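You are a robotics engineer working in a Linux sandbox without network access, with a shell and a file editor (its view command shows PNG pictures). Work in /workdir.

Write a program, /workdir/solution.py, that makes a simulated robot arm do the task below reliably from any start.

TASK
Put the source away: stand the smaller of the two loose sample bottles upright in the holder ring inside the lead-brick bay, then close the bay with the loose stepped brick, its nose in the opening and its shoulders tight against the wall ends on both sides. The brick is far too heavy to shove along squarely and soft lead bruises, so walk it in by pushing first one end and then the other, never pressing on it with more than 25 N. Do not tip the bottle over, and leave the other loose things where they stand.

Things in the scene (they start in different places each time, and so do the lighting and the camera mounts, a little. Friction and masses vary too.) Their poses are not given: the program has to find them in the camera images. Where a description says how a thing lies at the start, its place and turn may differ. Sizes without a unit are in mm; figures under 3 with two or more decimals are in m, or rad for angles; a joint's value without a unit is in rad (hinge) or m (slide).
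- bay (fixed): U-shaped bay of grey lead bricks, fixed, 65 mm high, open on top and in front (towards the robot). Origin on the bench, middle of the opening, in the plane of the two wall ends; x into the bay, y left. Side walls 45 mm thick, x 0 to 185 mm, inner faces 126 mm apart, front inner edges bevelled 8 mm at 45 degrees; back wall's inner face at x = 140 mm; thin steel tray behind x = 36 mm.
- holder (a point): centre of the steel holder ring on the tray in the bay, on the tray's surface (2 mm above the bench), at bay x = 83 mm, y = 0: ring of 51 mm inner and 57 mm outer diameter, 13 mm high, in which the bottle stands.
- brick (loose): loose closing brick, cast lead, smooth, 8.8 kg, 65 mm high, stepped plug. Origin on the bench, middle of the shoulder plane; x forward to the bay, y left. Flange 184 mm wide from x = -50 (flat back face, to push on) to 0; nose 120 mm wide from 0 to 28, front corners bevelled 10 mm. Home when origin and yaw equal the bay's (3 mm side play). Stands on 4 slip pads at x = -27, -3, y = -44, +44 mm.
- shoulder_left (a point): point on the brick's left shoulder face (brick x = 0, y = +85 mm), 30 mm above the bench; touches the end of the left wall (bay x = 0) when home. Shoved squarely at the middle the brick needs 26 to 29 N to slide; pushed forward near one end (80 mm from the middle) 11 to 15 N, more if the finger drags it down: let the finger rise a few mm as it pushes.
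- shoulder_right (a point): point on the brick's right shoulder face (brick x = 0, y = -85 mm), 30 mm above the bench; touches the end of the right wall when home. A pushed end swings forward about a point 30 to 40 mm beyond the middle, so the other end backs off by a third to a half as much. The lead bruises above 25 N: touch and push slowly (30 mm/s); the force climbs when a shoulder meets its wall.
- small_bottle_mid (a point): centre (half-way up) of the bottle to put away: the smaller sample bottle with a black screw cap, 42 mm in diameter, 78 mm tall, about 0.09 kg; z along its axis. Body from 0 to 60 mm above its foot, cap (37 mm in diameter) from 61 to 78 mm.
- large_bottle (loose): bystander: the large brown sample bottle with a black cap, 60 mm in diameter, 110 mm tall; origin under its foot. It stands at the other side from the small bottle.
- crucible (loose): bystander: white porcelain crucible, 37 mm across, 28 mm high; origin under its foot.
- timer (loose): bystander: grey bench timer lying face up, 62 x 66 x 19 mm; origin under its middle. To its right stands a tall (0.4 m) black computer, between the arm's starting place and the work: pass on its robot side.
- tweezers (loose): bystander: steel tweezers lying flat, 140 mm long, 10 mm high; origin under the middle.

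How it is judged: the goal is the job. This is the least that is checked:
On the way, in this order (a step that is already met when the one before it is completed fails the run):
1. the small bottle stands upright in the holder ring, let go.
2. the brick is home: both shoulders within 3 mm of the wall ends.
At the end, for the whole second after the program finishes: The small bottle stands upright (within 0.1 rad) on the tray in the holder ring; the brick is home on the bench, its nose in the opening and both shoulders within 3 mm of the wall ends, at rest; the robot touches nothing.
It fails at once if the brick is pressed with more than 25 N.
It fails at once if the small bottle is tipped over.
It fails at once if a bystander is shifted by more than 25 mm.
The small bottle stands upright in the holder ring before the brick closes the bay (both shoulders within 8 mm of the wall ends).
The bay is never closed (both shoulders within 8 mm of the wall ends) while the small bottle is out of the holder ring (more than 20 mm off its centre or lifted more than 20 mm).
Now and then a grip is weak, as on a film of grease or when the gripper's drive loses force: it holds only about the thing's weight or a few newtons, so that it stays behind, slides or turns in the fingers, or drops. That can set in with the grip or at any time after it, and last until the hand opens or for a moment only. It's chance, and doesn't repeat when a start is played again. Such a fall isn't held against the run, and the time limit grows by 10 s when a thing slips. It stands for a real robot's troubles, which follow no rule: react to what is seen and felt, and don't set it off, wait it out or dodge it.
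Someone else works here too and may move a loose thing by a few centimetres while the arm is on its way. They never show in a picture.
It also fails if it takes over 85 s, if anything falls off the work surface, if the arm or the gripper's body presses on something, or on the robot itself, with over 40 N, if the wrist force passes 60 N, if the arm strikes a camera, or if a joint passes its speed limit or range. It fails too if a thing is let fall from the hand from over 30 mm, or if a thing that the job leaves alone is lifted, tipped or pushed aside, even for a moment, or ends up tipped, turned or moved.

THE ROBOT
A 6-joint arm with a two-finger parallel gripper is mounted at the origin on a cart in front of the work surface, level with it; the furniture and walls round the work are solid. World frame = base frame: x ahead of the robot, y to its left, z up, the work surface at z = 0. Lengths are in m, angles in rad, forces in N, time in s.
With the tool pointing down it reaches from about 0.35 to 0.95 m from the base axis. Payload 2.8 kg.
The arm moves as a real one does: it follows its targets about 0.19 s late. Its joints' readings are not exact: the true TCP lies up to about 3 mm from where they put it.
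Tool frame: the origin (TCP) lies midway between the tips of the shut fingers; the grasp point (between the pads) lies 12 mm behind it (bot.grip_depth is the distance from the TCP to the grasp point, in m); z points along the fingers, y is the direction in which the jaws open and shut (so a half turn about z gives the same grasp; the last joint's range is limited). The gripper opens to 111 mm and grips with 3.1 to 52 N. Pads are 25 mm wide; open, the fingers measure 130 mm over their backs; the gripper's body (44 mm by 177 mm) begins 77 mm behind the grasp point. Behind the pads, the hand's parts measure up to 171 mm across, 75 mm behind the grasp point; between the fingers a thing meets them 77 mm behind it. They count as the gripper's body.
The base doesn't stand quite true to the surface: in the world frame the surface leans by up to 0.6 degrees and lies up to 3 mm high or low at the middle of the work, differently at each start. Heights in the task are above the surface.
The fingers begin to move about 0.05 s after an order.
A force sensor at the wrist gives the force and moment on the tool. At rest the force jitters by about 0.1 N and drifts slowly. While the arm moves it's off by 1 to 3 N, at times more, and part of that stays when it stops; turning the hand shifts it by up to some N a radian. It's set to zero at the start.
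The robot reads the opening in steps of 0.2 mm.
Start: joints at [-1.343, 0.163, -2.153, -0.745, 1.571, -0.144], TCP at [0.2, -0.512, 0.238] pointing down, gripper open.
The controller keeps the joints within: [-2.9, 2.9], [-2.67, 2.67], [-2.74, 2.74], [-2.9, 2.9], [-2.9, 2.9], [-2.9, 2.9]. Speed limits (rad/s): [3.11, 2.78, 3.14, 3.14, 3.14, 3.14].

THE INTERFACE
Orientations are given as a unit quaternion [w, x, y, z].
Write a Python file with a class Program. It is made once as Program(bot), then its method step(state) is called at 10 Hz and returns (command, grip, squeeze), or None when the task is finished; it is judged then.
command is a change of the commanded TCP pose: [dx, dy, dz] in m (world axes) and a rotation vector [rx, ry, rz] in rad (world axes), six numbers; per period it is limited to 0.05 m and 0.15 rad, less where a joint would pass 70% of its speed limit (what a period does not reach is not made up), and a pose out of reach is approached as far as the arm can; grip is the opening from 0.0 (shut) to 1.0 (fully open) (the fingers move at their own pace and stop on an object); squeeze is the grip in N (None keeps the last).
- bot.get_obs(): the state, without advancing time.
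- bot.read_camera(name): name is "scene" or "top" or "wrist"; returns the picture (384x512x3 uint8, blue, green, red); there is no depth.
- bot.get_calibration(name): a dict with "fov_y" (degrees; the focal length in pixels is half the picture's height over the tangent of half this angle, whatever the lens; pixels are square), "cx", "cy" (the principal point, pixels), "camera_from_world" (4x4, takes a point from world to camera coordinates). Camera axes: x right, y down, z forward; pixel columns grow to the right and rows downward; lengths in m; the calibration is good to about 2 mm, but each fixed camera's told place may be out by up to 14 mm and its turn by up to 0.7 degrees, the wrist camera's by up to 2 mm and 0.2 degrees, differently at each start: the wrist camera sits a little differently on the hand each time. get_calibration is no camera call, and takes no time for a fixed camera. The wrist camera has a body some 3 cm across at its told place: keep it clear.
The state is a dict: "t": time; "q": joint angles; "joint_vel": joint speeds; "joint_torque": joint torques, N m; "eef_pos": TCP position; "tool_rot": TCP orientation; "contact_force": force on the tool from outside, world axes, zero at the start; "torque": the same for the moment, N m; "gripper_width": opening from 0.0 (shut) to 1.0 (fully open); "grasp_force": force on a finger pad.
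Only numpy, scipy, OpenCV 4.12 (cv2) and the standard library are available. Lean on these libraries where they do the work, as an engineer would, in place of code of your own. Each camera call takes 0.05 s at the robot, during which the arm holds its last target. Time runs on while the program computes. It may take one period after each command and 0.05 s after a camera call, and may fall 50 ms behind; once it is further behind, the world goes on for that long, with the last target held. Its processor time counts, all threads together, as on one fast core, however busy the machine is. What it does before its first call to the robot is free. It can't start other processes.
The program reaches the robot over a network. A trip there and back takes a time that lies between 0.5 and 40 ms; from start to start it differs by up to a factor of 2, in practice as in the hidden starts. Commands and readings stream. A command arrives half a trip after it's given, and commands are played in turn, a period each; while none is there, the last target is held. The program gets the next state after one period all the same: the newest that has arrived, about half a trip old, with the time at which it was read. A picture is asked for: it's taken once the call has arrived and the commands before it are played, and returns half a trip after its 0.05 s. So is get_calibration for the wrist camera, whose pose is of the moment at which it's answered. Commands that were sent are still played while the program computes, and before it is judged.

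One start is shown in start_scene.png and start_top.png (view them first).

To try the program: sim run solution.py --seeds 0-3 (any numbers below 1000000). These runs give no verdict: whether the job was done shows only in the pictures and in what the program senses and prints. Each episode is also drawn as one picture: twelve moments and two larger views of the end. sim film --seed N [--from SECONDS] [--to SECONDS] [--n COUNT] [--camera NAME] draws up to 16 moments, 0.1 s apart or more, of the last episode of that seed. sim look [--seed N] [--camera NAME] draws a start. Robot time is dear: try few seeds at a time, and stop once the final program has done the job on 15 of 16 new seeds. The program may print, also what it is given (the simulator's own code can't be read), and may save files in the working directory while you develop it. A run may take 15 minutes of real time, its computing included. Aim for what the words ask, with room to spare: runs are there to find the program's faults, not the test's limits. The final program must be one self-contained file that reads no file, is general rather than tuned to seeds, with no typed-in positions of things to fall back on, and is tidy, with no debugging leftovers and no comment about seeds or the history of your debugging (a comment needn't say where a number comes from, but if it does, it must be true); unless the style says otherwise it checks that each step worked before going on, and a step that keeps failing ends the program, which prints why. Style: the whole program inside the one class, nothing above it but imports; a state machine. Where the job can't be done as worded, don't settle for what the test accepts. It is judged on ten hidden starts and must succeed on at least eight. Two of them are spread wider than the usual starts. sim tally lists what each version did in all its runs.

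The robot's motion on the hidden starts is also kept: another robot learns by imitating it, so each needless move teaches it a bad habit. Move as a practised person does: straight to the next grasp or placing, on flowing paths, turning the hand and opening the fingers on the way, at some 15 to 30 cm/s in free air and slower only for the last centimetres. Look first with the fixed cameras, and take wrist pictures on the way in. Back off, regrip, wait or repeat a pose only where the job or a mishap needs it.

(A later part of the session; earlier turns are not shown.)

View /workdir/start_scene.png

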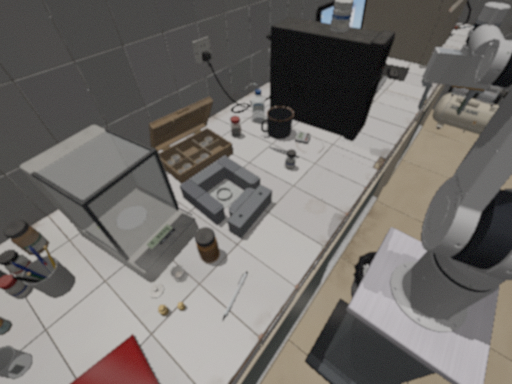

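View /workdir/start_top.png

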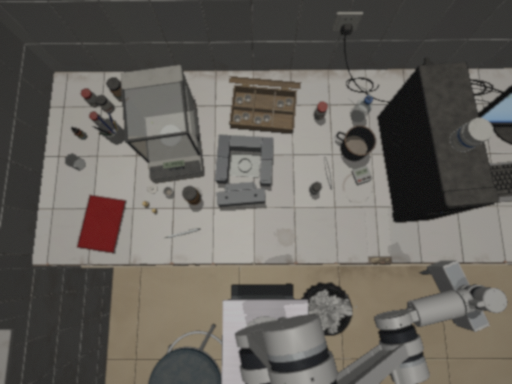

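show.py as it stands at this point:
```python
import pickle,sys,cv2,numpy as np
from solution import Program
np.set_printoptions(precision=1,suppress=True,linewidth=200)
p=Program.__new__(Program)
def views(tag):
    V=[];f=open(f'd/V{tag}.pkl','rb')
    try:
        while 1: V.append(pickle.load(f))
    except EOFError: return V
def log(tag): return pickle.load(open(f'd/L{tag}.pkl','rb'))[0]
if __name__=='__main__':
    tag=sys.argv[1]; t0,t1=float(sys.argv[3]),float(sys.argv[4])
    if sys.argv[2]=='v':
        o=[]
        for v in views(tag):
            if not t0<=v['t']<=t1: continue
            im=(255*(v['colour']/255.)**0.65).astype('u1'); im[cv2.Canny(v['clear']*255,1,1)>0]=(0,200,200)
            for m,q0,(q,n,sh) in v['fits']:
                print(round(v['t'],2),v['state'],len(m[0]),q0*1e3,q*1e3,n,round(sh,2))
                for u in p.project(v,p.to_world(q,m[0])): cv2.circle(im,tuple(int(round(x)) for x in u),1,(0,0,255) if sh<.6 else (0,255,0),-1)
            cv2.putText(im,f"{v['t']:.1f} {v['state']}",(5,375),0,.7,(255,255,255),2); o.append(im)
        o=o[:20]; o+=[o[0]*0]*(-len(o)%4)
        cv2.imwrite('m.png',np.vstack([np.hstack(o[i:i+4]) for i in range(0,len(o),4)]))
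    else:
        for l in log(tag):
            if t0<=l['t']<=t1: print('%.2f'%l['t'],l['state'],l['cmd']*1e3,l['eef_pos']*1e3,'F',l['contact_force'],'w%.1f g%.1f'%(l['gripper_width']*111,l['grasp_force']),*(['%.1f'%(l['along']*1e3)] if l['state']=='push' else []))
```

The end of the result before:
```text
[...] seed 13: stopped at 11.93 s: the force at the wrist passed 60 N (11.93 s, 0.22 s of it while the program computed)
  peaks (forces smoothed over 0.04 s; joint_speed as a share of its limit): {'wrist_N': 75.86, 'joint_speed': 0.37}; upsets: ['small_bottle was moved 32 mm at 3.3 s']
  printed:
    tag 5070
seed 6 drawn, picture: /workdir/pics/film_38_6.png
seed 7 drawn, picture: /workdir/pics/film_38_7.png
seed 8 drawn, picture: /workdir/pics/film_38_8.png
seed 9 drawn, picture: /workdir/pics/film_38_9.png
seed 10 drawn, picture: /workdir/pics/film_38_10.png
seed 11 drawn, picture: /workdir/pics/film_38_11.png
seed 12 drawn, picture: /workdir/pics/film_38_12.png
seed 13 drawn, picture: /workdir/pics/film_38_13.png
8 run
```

```bash
cd /workdir; python3 show.py 3502 l 4.5 6.5 | cut -c1-120; python3 show.py 3502 l 15 18 | cut -c1-120; python3 show.py 3502 l 25.8 26.6 | cut -c1-120;echo; python3 show.py 5070 l 2 12 | cut -c1-120; python3 show.py 5070 v 1 12
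```

View /workdir/m.png

View /workdir/pics/film_38_13.png

```text
4.53 reach [425.3 163.9  33.4 -27.6] [423.7 163.9  37.5] F [-0.7  0.2 -0.3] w72.1 g0.0
4.63 grasp [425.3 163.9  33.4 -27.6] [423.6 163.9  35.6] F [-0.6  0.4  0. ] w72.1 g0.0
4.73 grasp [425.3 163.9  33.4 -27.6] [424.  164.   35.8] F [-0.2  0.5  0.6] w70.5 g0.0
4.83 grasp [425.3 163.9  33.4 -27.6] [424.2 164.   35.5] F [-0.5  0.2  0.5] w60.6 g0.0
4.93 grasp [425.3 163.9  33.4 -27.6] [424.9 164.1  35. ] F [-0.5 -0.4  0.3] w48.6 g0.0
5.03 carry [425.3 163.9  39.4 -27.6] [425.1 164.2  34.7] F [-1.4 -0.1  4.5] w40.7 g25.0
5.13 carry [425.3 163.9  51.4 -27.6] [425.4 164.2  34.6] F [-1.8 -0.4  6.3] w40.7 g25.0
5.23 put_back [425.1 164.2  49.5 -27.6] [425.2 164.2  34.9] F [ 0.1  0.2 -0.3] w41.1 g6.1
5.33 put_back [425.1 164.2  41.4 -27.6] [424.3 164.   38.8] F [-1.3 -0.6 -1.6] w40.9 g4.6
5.43 put_back [425.1 164.2  38.7 -27.6] [428.1 164.8  49.1] F [-0.3 -0.5  2.7] w37.1 g4.7
5.53 put_back [425.1 164.2  37.2 -27.6] [429.1 165.   50.9] F [-0.   0.7  2.3] w36.7 g4.6
5.63 put_back [425.1 164.2  35.7 -27.6] [427.6 164.7  46. ] F [0.  0.9 2.7] w39.1 g4.6
5.73 put_back [425.1 164.2  34.2 -27.6] [425.4 164.1  39.9] F [-0.4  0.6  0.7] w40.9 g4.5
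5.83 put_back [425.1 164.2  32.7 -27.6] [424.6 163.9  36.8] F [-0.7  0.1  0.6] w41.1 g4.6
5.93 put_back [425.1 164.2  31.2 -27.6] [424.8 163.9  35.7] F [-0.7 -0.4  0.2] w41.1 g4.6
6.03 put_back [425.1 164.2  29.7 -27.6] [425.  164.   34.8] F [-0.2 -0.4  0.9] w41.1 g4.6
6.13 put_back [425.1 164.2  28.2 -27.6] [424.7 164.   33.3] F [-0.3  0.5  0.7] w41.1 g4.6
6.23 recover [425.1 164.2  31.5 -27.6] [424.3 163.9  31.5] F [-0.7  1.   0.9] w41.1 g4.6
6.33 recover [425.1 164.2  31.5 -27.6] [423.9 163.7  29.8] F [-0.4  0.2  0.4] w42.4 g0.0
6.43 recover [425.1 164.2  37.5 -27.6] [423.5 163.7  29.1] F [-0.5  0.1  0.3] w52.6 g0.0
15.01 withdraw [373.8  39.2  74.5 -69.2] [401.2  25.8 102.5] F [-0.5 -0.2 -0. ] w5.7 g0.0
15.11 withdraw [374.2  38.7  59.5 -69.2] [393.5  31.5 101.7] F [-0.4 -0.1  1.7] w0.7 g0.0
15.28 withdraw [374.2  38.7  44.5 -69.2] [389.6  37.4  85.7] F [ 0.2 -0.6 -0.7] w0.4 g0.0
15.38 withdraw [374.2  38.7  35.5 -69.2] [389.6  38.2  75.9] F [0.1 0.2 0.9] w0.4 g0.0
15.47 withdraw [374.2  38.7  34.6 -69.2] [390.7  38.2  64.4] F [-11.    2.5  35.4] w0.4 g19.1
15.57 push [377.   38.9  34.6 -69.2] [387.7  38.5  49.6] F [-1.8 -0.5 -0.9] w0.4 g0.0 2.8
15.68 push [379.8  39.   34.6 -69.2] [384.4  38.9  39.2] F [-0.8  0.2 -1.2] w0.4 g0.0 5.6
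15.78 push [382.6  39.1  34.6 -69.2] [384.3  39.2  36.6] F [ 0.2 -0.  -0.3] w0.4 g0.0 8.4
15.88 push [385.4  39.3  34.6 -69.2] [389.   39.7  37.6] F [-0.7  0.8  0.7] w0.4 g0.7 11.2
15.97 push [388.2  39.4  34.6 -69.2] [391.9  40.2  37.6] F [-13.7   1.5   5.9] w0.4 g6.3 14.0
16.07 push [391.   39.5  34.9 -69.2] [394.2  40.6  37. ] F [-13.4   2.4   5.2] w0.4 g6.4 16.8
16.18 push [393.8  39.5  35.7 -69.2] [396.8  40.9  36.9] F [-13.3   5.2   3.9] w0.4 g6.4 19.6
16.27 push [396.6  39.8  36.3 -69.2] [399.4  41.1  36.9] F [-12.2   5.9   1.3] w0.4 g6.2 22.4
16.38 push [399.4  40.3  36.7 -69.2] [401.9  41.2  37. ] F [-12.6   5.4  -1. ] w0.4 g6.1 25.2
16.48 push [402.1  40.9  37.  -69.2] [404.3  41.4  37.2] F [-12.2   4.1  -4.4] w0.4 g6.2 28.0
16.57 push [404.8  41.5  37.2 -69.2] [407.1  41.6  37.8] F [-11.4   3.2  -4.3] w0.4 g5.8 30.8
16.68 push [407.5  42.2  37.4 -69.2] [410.   41.9  38.2] F [-10.5   3.   -4.5] w0.4 g5.6 33.6
16.77 push [410.3  42.9  37.5 -69.2] [412.7  42.4  38.5] F [-10.7   1.8  -5.6] w0.4 g5.4 36.4
16.88 push [413.   43.5  37.6 -69.2] [415.5  43.   38.7] F [-10.8   0.5  -5. ] w0.4 g5.3 39.2
16.98 push [415.7  44.   37.7 -69.2] [418.3  43.6  38.9] F [-11.2   0.7  -4.8] w0.4 g5.2 42.0
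17.07 push [418.5  44.5  37.7 -69.2] [421.   44.2  39. ] F [-10.3   0.8  -4.4] w0.4 g5.1 44.8
17.18 push [421.   44.9  37.8 -69.2] [423.8  44.8  39.1] F [-10.9   0.   -2.8] w0.4 g5.1 47.3
17.27 push [423.   45.2  37.8 -69.2] [426.6  45.3  39.2] F [-10.3  -0.5  -3.6] w0.4 g5.0 49.4
17.38 ease_off [424.6  45.6  37.8 -69.2] [427.6  45.7  38.7] F [-29.7  -0.2  11. ] w0.4 g14.1
17.48 ease_off [418.6  45.3  37.8 -69.2] [428.   46.4  38.1] F [-41.1   1.6  17. ] w0.4 g20.0
17.57 change_ends [412.9  45.9  36.2 -69.2] [428.2  47.   37.6] F [-47.    3.   19.9] w0.4 g23.3
17.74 change_ends [406.5  39.9  34.8 -69.2] [428.2  47.1  37.6] F [-45.1   1.   17.1] w0.4 g21.9
17.84 change_ends [403.8  30.8  34.8 -69.2] [428.2  47.3  38.9] F [-21.    6.8 -10.2] w0.4 g10.8
17.94 change_ends [399.7  16.   34.8 -69.2] [427.9  47.   41.2] F [-4.7  4.4 -1.6] w0.4 g2.9
25.84 push [426.1  37.9  34.9 -69.2] [427.3  36.7  34.4] F [-12.3  -3.1   0.9] w0.4 g5.5 5.3
25.94 push [428.1  38.3  35.6 -69.2] [430.4  38.1  34.6] F [-10.8  -0.6  -2.8] w0.4 g5.0 7.3
26.04 ease_off [428.   38.8  35.6 -69.2] [431.   38.7  33.9] F [-34.7  -2.3  15.5] w0.4 g17.2
26.14 ease_off [422.   39.1  35.6 -69.2] [431.   39.1  33.2] F [-46.8  -3.7  21.3] w0.4 g23.3
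26.24 change_ends [416.1  38.4  35.2 -69.2] [430.9  39.3  33. ] F [-48.1  -6.6  18.1] w0.4 g23.8
26.41 change_ends [411.5  31.1  34.9 -69.2] [430.9  39.3  33.1] F [-40.9  -7.8  11. ] w0.4 g19.9
26.51 change_ends [410.9  22.   34.9 -69.2] [431.   39.6  34.8] F [-16.    0.7  -7.6] w0.4 g8.0

2.00 reach [ 409.7 -117.2  196.9 -980.1] [ 376.2 -195.2  207.7] F [ 1.7 -3.3 -1.9] w72.1 g0.0
2.10 reach [ 420.4  -91.7  194.4 -966.2] [ 388.3 -170.4  207.2] F [ 0.8 -0.6  1.4] w72.1 g0.0
2.20 reach [ 430.7  -65.9  191.8 -952.3] [ 399.7 -145.2  205.2] F [-1.3  0.3  0.5] w72.1 g0.0
2.30 reach [ 440.7  -40.1  189.2 -938.4] [ 409.8 -119.2  201.5] F [-0.1 -0.6  0.3] w72.1 g0.0
2.40 reach [ 450.3  -14.1  186.5 -924.4] [417.8 -92.5 196.5] F [-2.4  0.2 -0.3] w72.1 g0.0
2.50 reach [ 459.7   12.   183.9 -910.4] [426.8 -66.6 193. ] F [0.4 0.4 0.9] w72.1 g0.0
2.60 reach [ 468.6   38.2  181.3 -896.4] [437.  -41.1 190.7] F [0.3 0.3 1.7] w72.1 g0.0
2.70 reach [ 477.4   64.5  178.7 -882.4] [446.6 -15.4 188.3] F [ 2.2  0.  -0.8] w72.1 g0.0
2.80 reach [ 485.5   91.   176.1 -868.3] [455.8  10.5 185.8] F [0.1 1.4 0.3] w72.1 g0.0
2.90 reach [ 493.7  117.4  173.4 -854.2] [464.8  36.5 183.3] F [-1.7  1.1  0.8] w72.1 g0.0
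3.00 reach [ 501.2  144.1  170.8 -840.1] [473.4  62.5 180.7] F [-1.8  0.2  0.8] w72.1 g0.0
3.10 reach [ 508.6  170.8  168.2 -826. ] [481.8  88.8 178.3] F [-1.9  0.1  0.8] w72.1 g0.0
3.20 reach [ 515.4  197.6  165.5 -811.9] [490.1 115.1 176. ] F [ 1.1 -0.1  1.3] w72.1 g0.0
3.30 reach [ 522.2  224.5  162.9 -797.8] [498.6 141.7 174.4] F [-1.2 -2.2 -0.3] w72.1 g0.0
3.40 reach [ 528.7  251.4  160.2 -783.7] [507.3 168.5 173.1] F [ 0.5  0.1 -1.4] w72.1 g0.0
3.50 reach [ 535.2  278.4  157.6 -769.6] [514.2 195.3 170.6] F [-1.5  2.5  0. ] w72.1 g0.0
3.68 reach [ 541.7  305.3  155.  -755.4] [524.3 238.9 165.2] F [-0.2  0.2 -0.8] w72.1 g0.0
3.78 reach [ 547.2  327.7  151.  -743.7] [528.7 255.7 163.7] F [0.5 0.1 1.2] w72.1 g0.0
3.88 reach [ 551.1  344.1  140.8 -735.1] [535.3 278.  163.1] F [ 0.1 -0.6 -0.3] w72.1 g0.0
3.98 reach [ 545.5  340.4  128.6 -731. ] [541.2 302.2 160.2] F [ 0.8 -1.3  2.8] w72.1 g0.0
4.16 reach [ 541.7  336.   120.3 -729.7] [547.8 334.5 148.6] F [ 1.6  1.3 -0.1] w72.1 g0.0
4.26 reach [ 539.1  332.3  118.5 -729.5] [545.8 339.  138.6] F [-0.8 -0.2 -2.2] w72.1 g0.0
4.36 reach [ 537.7  330.8  110.7 -729. ] [547.3 339.8 133.4] F [0.1 0.6 0.6] w72.1 g0.0
4.46 reach [ 536.6  330.1   96.8 -728.8] [542.3 337.5 125.1] F [-0.4 -1.2  0.3] w72.1 g0.0
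4.64 reach [ 536.6  330.1   83.8 -728.8] [537.3 334.6 115.4] F [ 0.1  0.5 -0.5] w72.1 g0.0
4.74 reach [ 536.6  330.1   70.8 -728.8] [537.7 333.  109.9] F [-0.5 -0.2 -0.2] w72.1 g0.0
4.84 reach [ 536.6  330.1   57.8 -728.8] [537.5 331.5  98.9] F [-0.9  0.2 -0.1] w72.1 g0.0
4.94 reach [ 536.6  330.1   44.8 -728.8] [536.8 330.6  84.9] F [-0.5 -0.5 -0.4] w72.1 g0.0
5.04 reach [ 536.6  330.1   35.8 -728.8] [536.4 330.4  71.4] F [-0.9 -0.1  0.1] w72.1 g0.0
5.14 reach [ 536.6  330.1   33.5 -728.8] [536.3 330.3  58.3] F [1.4 0.1 0.4] w72.1 g0.0
5.24 reach [ 536.6  330.1   33.5 -728.8] [535.5 329.9  45.7] F [ 0.1  0.8 -0.3] w72.1 g0.0
5.34 reach [ 536.6  330.1   33.5 -728.8] [534.4 329.5  36.6] F [ 0.5 -0.3  0.1] w72.1 g0.0
5.44 grasp [ 536.6  330.1   33.5 -728.8] [534.3 329.3  33.4] F [-0.4  0.8 -0.4] w72.1 g0.0
5.54 grasp [ 536.6  330.1   33.5 -728.8] [535.2 329.1  33.8] F [0.3 0.3 0.4] w71.2 g0.0
5.64 grasp [ 536.6  330.1   33.5 -728.8] [535.6 328.9  34. ] F [0.1 0.  0.2] w61.7 g0.0
5.74 grasp [ 536.6  330.1   33.5 -728.8] [535.7 329.   34. ] F [ 0.3 -0.1  0.2] w49.5 g0.0
5.84 carry [ 536.6  330.1   39.5 -728.8] [535.7 329.   34.1] F [0.6 0.4 0.5] w40.2 g25.0
5.94 carry [ 536.6  330.1   51.5 -728.8] [535.7 329.   34.1] F [0.3 0.4 0.3] w40.2 g25.0
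6.04 carry [ 536.6  330.1   69.5 -728.8] [535.7 328.9  34.1] F [ 0.8  0.1 -1.1] w40.2 g25.0
6.14 carry [ 536.6  330.1   89.5 -728.8] [534.8 328.6  36.8] F [ 0.7  0.4 -2.7] w40.2 g25.0
6.24 carry [ 536.9  328.6  108.5 -724.9] [535.4 328.8  49.4] F [ 0.8 -0.1 -1.1] w40.2 g25.0
6.34 carry [ 538.7  320.5  121.  -704.7] [536.6 329.4  68.3] F [ 0.9  0.2 -1.4] w40.2 g25.0
6.44 carry [ 541.9  309.   125.  -672.1] [537.  329.5  88.1] F [ 0.5 -0.6 -1.5] w40.2 g25.0
6.62 carry [ 544.9  295.3  125.2 -637.8] [539.9 324.1 116.7] F [ 0.1  0.7 -0.8] w40.2 g25.0
6.72 carry [ 549.1  276.4  125.2 -590.5] [542.2 318.7 123.4] F [-1.1 -1.  -1.7] w40.2 g25.0
6.82 carry [ 554.3  252.4  125.2 -530.3] [546.7 309.5 127.2] F [ 1.9  0.7 -0.2] w40.2 g25.0
6.92 carry [ 559.6  228.3  125.2 -470.1] [549.2 295.1 127.3] F [-0.9  0.6 -1.9] w40.2 g25.0
7.02 carry [ 564.9  204.2  125.2 -409.8] [551.9 275.8 125.8] F [ 2.2 -1.9 -1.8] w40.2 g25.0
7.12 carry [ 570.2  180.1  125.2 -349.5] [556.5 253.3 125.5] F [-1.   0.1 -1.6] w40.2 g25.0
7.22 carry [ 575.5  156.   125.2 -289.2] [562.  229.7 125.8] F [ 0.7  1.6 -0.5] w40.2 g25.0
7.32 carry [ 580.7  132.   125.2 -228.9] [567.4 205.7 125.9] F [-0.5 -0.7 -1.3] w40.2 g25.0
7.42 carry [ 586.   108.2  125.2 -169.5] [572.7 181.5 125.9] F [-0.5 -0.9  0.5] w40.2 g25.0
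7.52 carry [ 590.    89.6  125.2 -122.9] [578.  157.3 125.9] F [ 0.2 -0.1  0.5] w40.2 g25.0
7.62 carry [586.8  69.1 123.  -93.3] [583.3 133.3 126. ] F [-1.1 -1.2 -0.4] w40.2 g25.0
7.80 carry [584.7  57.4 118.5 -77. ] [590.2  97.7 125.9] F [0.5 0.7 0. ] w40.2 g25.0
7.90 carry [584.1  47.7 105.4 -60.5] [591.1  85.1 125.4] F [ 1.2  0.7 -1. ] w40.2 g25.0
8.00 carry [583.   45.   89.4 -58.2] [589.6  70.9 123.6] F [ 0.7 -0.9 -1. ] w40.2 g25.0
8.10 carry [582.7  44.5  77.3 -58.5] [590.1  58.3 122.4] F [-0.8 -1.   0.2] w40.2 g25.0
8.20 carry [582.5  45.7  63.6 -61.1] [590.2  49.6 113.4] F [ 0.1 -1.3 -0.9] w40.2 g25.0
8.38 carry [582.5  46.2  52.7 -62. ] [586.7  44.2  88.1] F [-0.7  1.1 -2. ] w40.2 g25.0
8.47 carry [582.5  46.2  52.4 -62. ] [586.1  44.   79.1] F [-0.1  0.4 -1.2] w40.2 g25.0
8.57 set_down [582.5  46.2  48.4 -62. ] [585.4  44.1  68.2] F [ 0.3  0.7 -1.7] w40.2 g25.0
8.68 set_down [582.5  46.2  44.4 -62. ] [583.1  44.2  56.9] F [ 0.9  0.1 -1.3] w40.2 g25.0
8.78 set_down [582.5  46.2  40.8 -62. ] [582.5  44.2  52.1] F [ 0.1  0.3 -0.9] w40.2 g25.0
8.88 set_down [582.5  46.2  38.2 -62. ] [583.3  44.4  49.8] F [-0.  -0.2 -0.7] w40.2 g25.0
8.97 set_down [582.5  46.2  36.5 -62. ] [583.2  44.4  46.3] F [-0.7 -0.1 -1.2] w40.2 g25.0
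9.07 set_down [582.5  46.2  35.2 -62. ] [582.6  44.5  42.2] F [ 0.8  0.2 -0.8] w40.2 g25.0
9.18 set_down [582.5  46.2  34.  -62. ] [581.9  44.5  38.7] F [-0.1 -0.1 -1.2] w40.2 g25.0
9.28 set_down [582.5  46.2  32.8 -62. ] [581.8  44.7  36.8] F [ 0.1 -0.1 -1.5] w40.2 g25.0
9.38 set_down [582.5  46.2  31.6 -62. ] [581.7  44.7  35.6] F [ 0.2 -0.1 -1.4] w40.2 g25.0
9.47 release [582.5  46.2  35.1 -62. ] [582.3  44.6  35.1] F [-2.   0.2 10.9] w40.2 g25.1
9.57 release [582.5  46.2  35.1 -62. ] [582.7  44.6  34.7] F [1.  0.2 0.4] w41.1 g0.0
9.68 release [582.5  46.2  35.1 -62. ] [582.3  44.6  34. ] F [ 0.4  0.1 -0.1] w50.6 g0.0
9.78 withdraw [582.5  46.2  41.1 -62. ] [582.4  44.6  34. ] F [ 0.7 -0.5  0.3] w60.1 g0.0
9.88 withdraw [582.5  46.2  53.1 -62. ] [581.3  45.5  33.1] F [ 1.  -0.   0.7] w61.7 g0.0
9.97 withdraw [582.5  46.2  71.1 -62. ] [580.4  45.9  33.5] F [ 0.7  0.  -0.2] w61.9 g0.0
10.07 withdraw [581.7  46.   89.1 -62. ] [580.8  45.9  40.1] F [-0.1  0.6 -0. ] w61.9 g0.0
10.18 withdraw [574.4  44.4 100.1 -62. ] [582.1  45.9  53.8] F [ 1.8  0.8 -1.3] w61.9 g0.0
10.28 withdraw [561.7  41.6 103.9 -62.2] [583.2  45.8  71.4] F [-0.7 -0.1  0.6] w61.9 g0.0
10.45 withdraw [548.3  38.7 104.  -62.2] [582.   45.9  99.7] F [ 0.6 -0.3  1.6] w61.9 g0.0
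10.55 withdraw [529.1  34.4 104.  -62.2] [574.2  46.3 103.5] F [-0.2  0.1  2.6] w61.9 g0.0
10.65 withdraw [504.1  28.9 104.  -62.2] [559.4  44.9 101.3] F [-0.7 -0.2  0.3] w61.9 g0.0
10.75 withdraw [476.7  22.9 104.  -62.2] [544.2  41.5 101.1] F [ 0.9  0.3 -0.5] w61.9 g0.0
10.85 withdraw [449.4  16.9 104.  -62.2] [525.1  37.  101.2] F [ 1.7  0.3 -0.3] w61.9 g0.0
10.95 withdraw [422.   10.9 104.  -62.2] [501.4  31.6 101.3] F [ 0.  -0.   1.1] w61.0 g0.0
11.05 withdraw [401.2   9.5 104.  -62.2] [475.6  25.6 101.6] F [-0.5  2.3 -0.5] w51.5 g0.0
11.22 withdraw [384.4   7.7 101.4 -62.2] [433.6  16.2 102.1] F [ 1.   0.3 -0.3] w30.5 g0.0
11.32 withdraw [373.3   5.9  90.9 -62.2] [418.3  13.5 102.6] F [ 1.2 -0.   0.8] w18.1 g0.0
11.43 withdraw [369.9   5.2  75.5 -62.2] [402.2  11.8 101.8] F [ 0.8 -0.8  1.3] w5.7 g0.0
11.53 withdraw [370.6   4.7  59.5 -62.2] [393.7  10.  101.6] F [-0.9  0.8  0.5] w0.7 g0.0
11.70 withdraw [370.6   4.7  44.5 -62.2] [390.5   8.1  87.9] F [ 0.1 -1.2 -0.8] w0.4 g0.0
11.80 withdraw [370.6   4.7  35.2 -62.2] [390.8   7.7  78.7] F [-0.   0.6  0.5] w0.4 g0.0
11.90 withdraw [370.6   4.7  34.  -62.2] [391.9   7.3  66.9] F [ 1.2 -0.1 -0.1] w0.4 g0.0
4.06 reach 48 [538. 330.   0.   0.] [536.7 329.4  -0.5  -0. ] 48 1.0
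4.54 reach 48 [536.7 329.4  -0.5  -0. ] [536.6 330.1  -0.5   0. ] 48 1.0
6.52 carry 48 [537.2 329.   58.2   0. ] [535.9 328.   58.6  -0. ] 48 1.0
7.7 carry 48 [584.1 124.2  91.8   0. ] [584.3 123.9  92.3   0. ] 48 1.0
7.7 carry 259 [499.5  48.    0.  -50. ] [499.5  47.5  -1.  -58.5] 174 0.99
8.28 carry 48 [589.5  46.6  75.9   0. ] [589.3  46.7  76.8   0. ] 48 1.0
8.28 carry 264 [499.5  47.5  -1.  -58.5] [499.2  49.6  -2.5 -62. ] 194 0.99
10.35 withdraw 48 [582.   43.5  -0.5   0. ] [582.1  42.8   0.4  -0. ] 48 1.0
10.35 withdraw 264 [499.2  49.6  -2.5 -62. ] [498.9  49.6  -2.  -62.2] 179 0.98
11.12 withdraw 163 [ 463.1   59.4   -2.  -238.5] [ 464.1   59.    -1.9 -244.2] 116 0.8
11.6 withdraw 163 [ 465.1   59.    -2.  -244.2] [ 464.8   58.6   -1.  -243.8] 150 0.9
```

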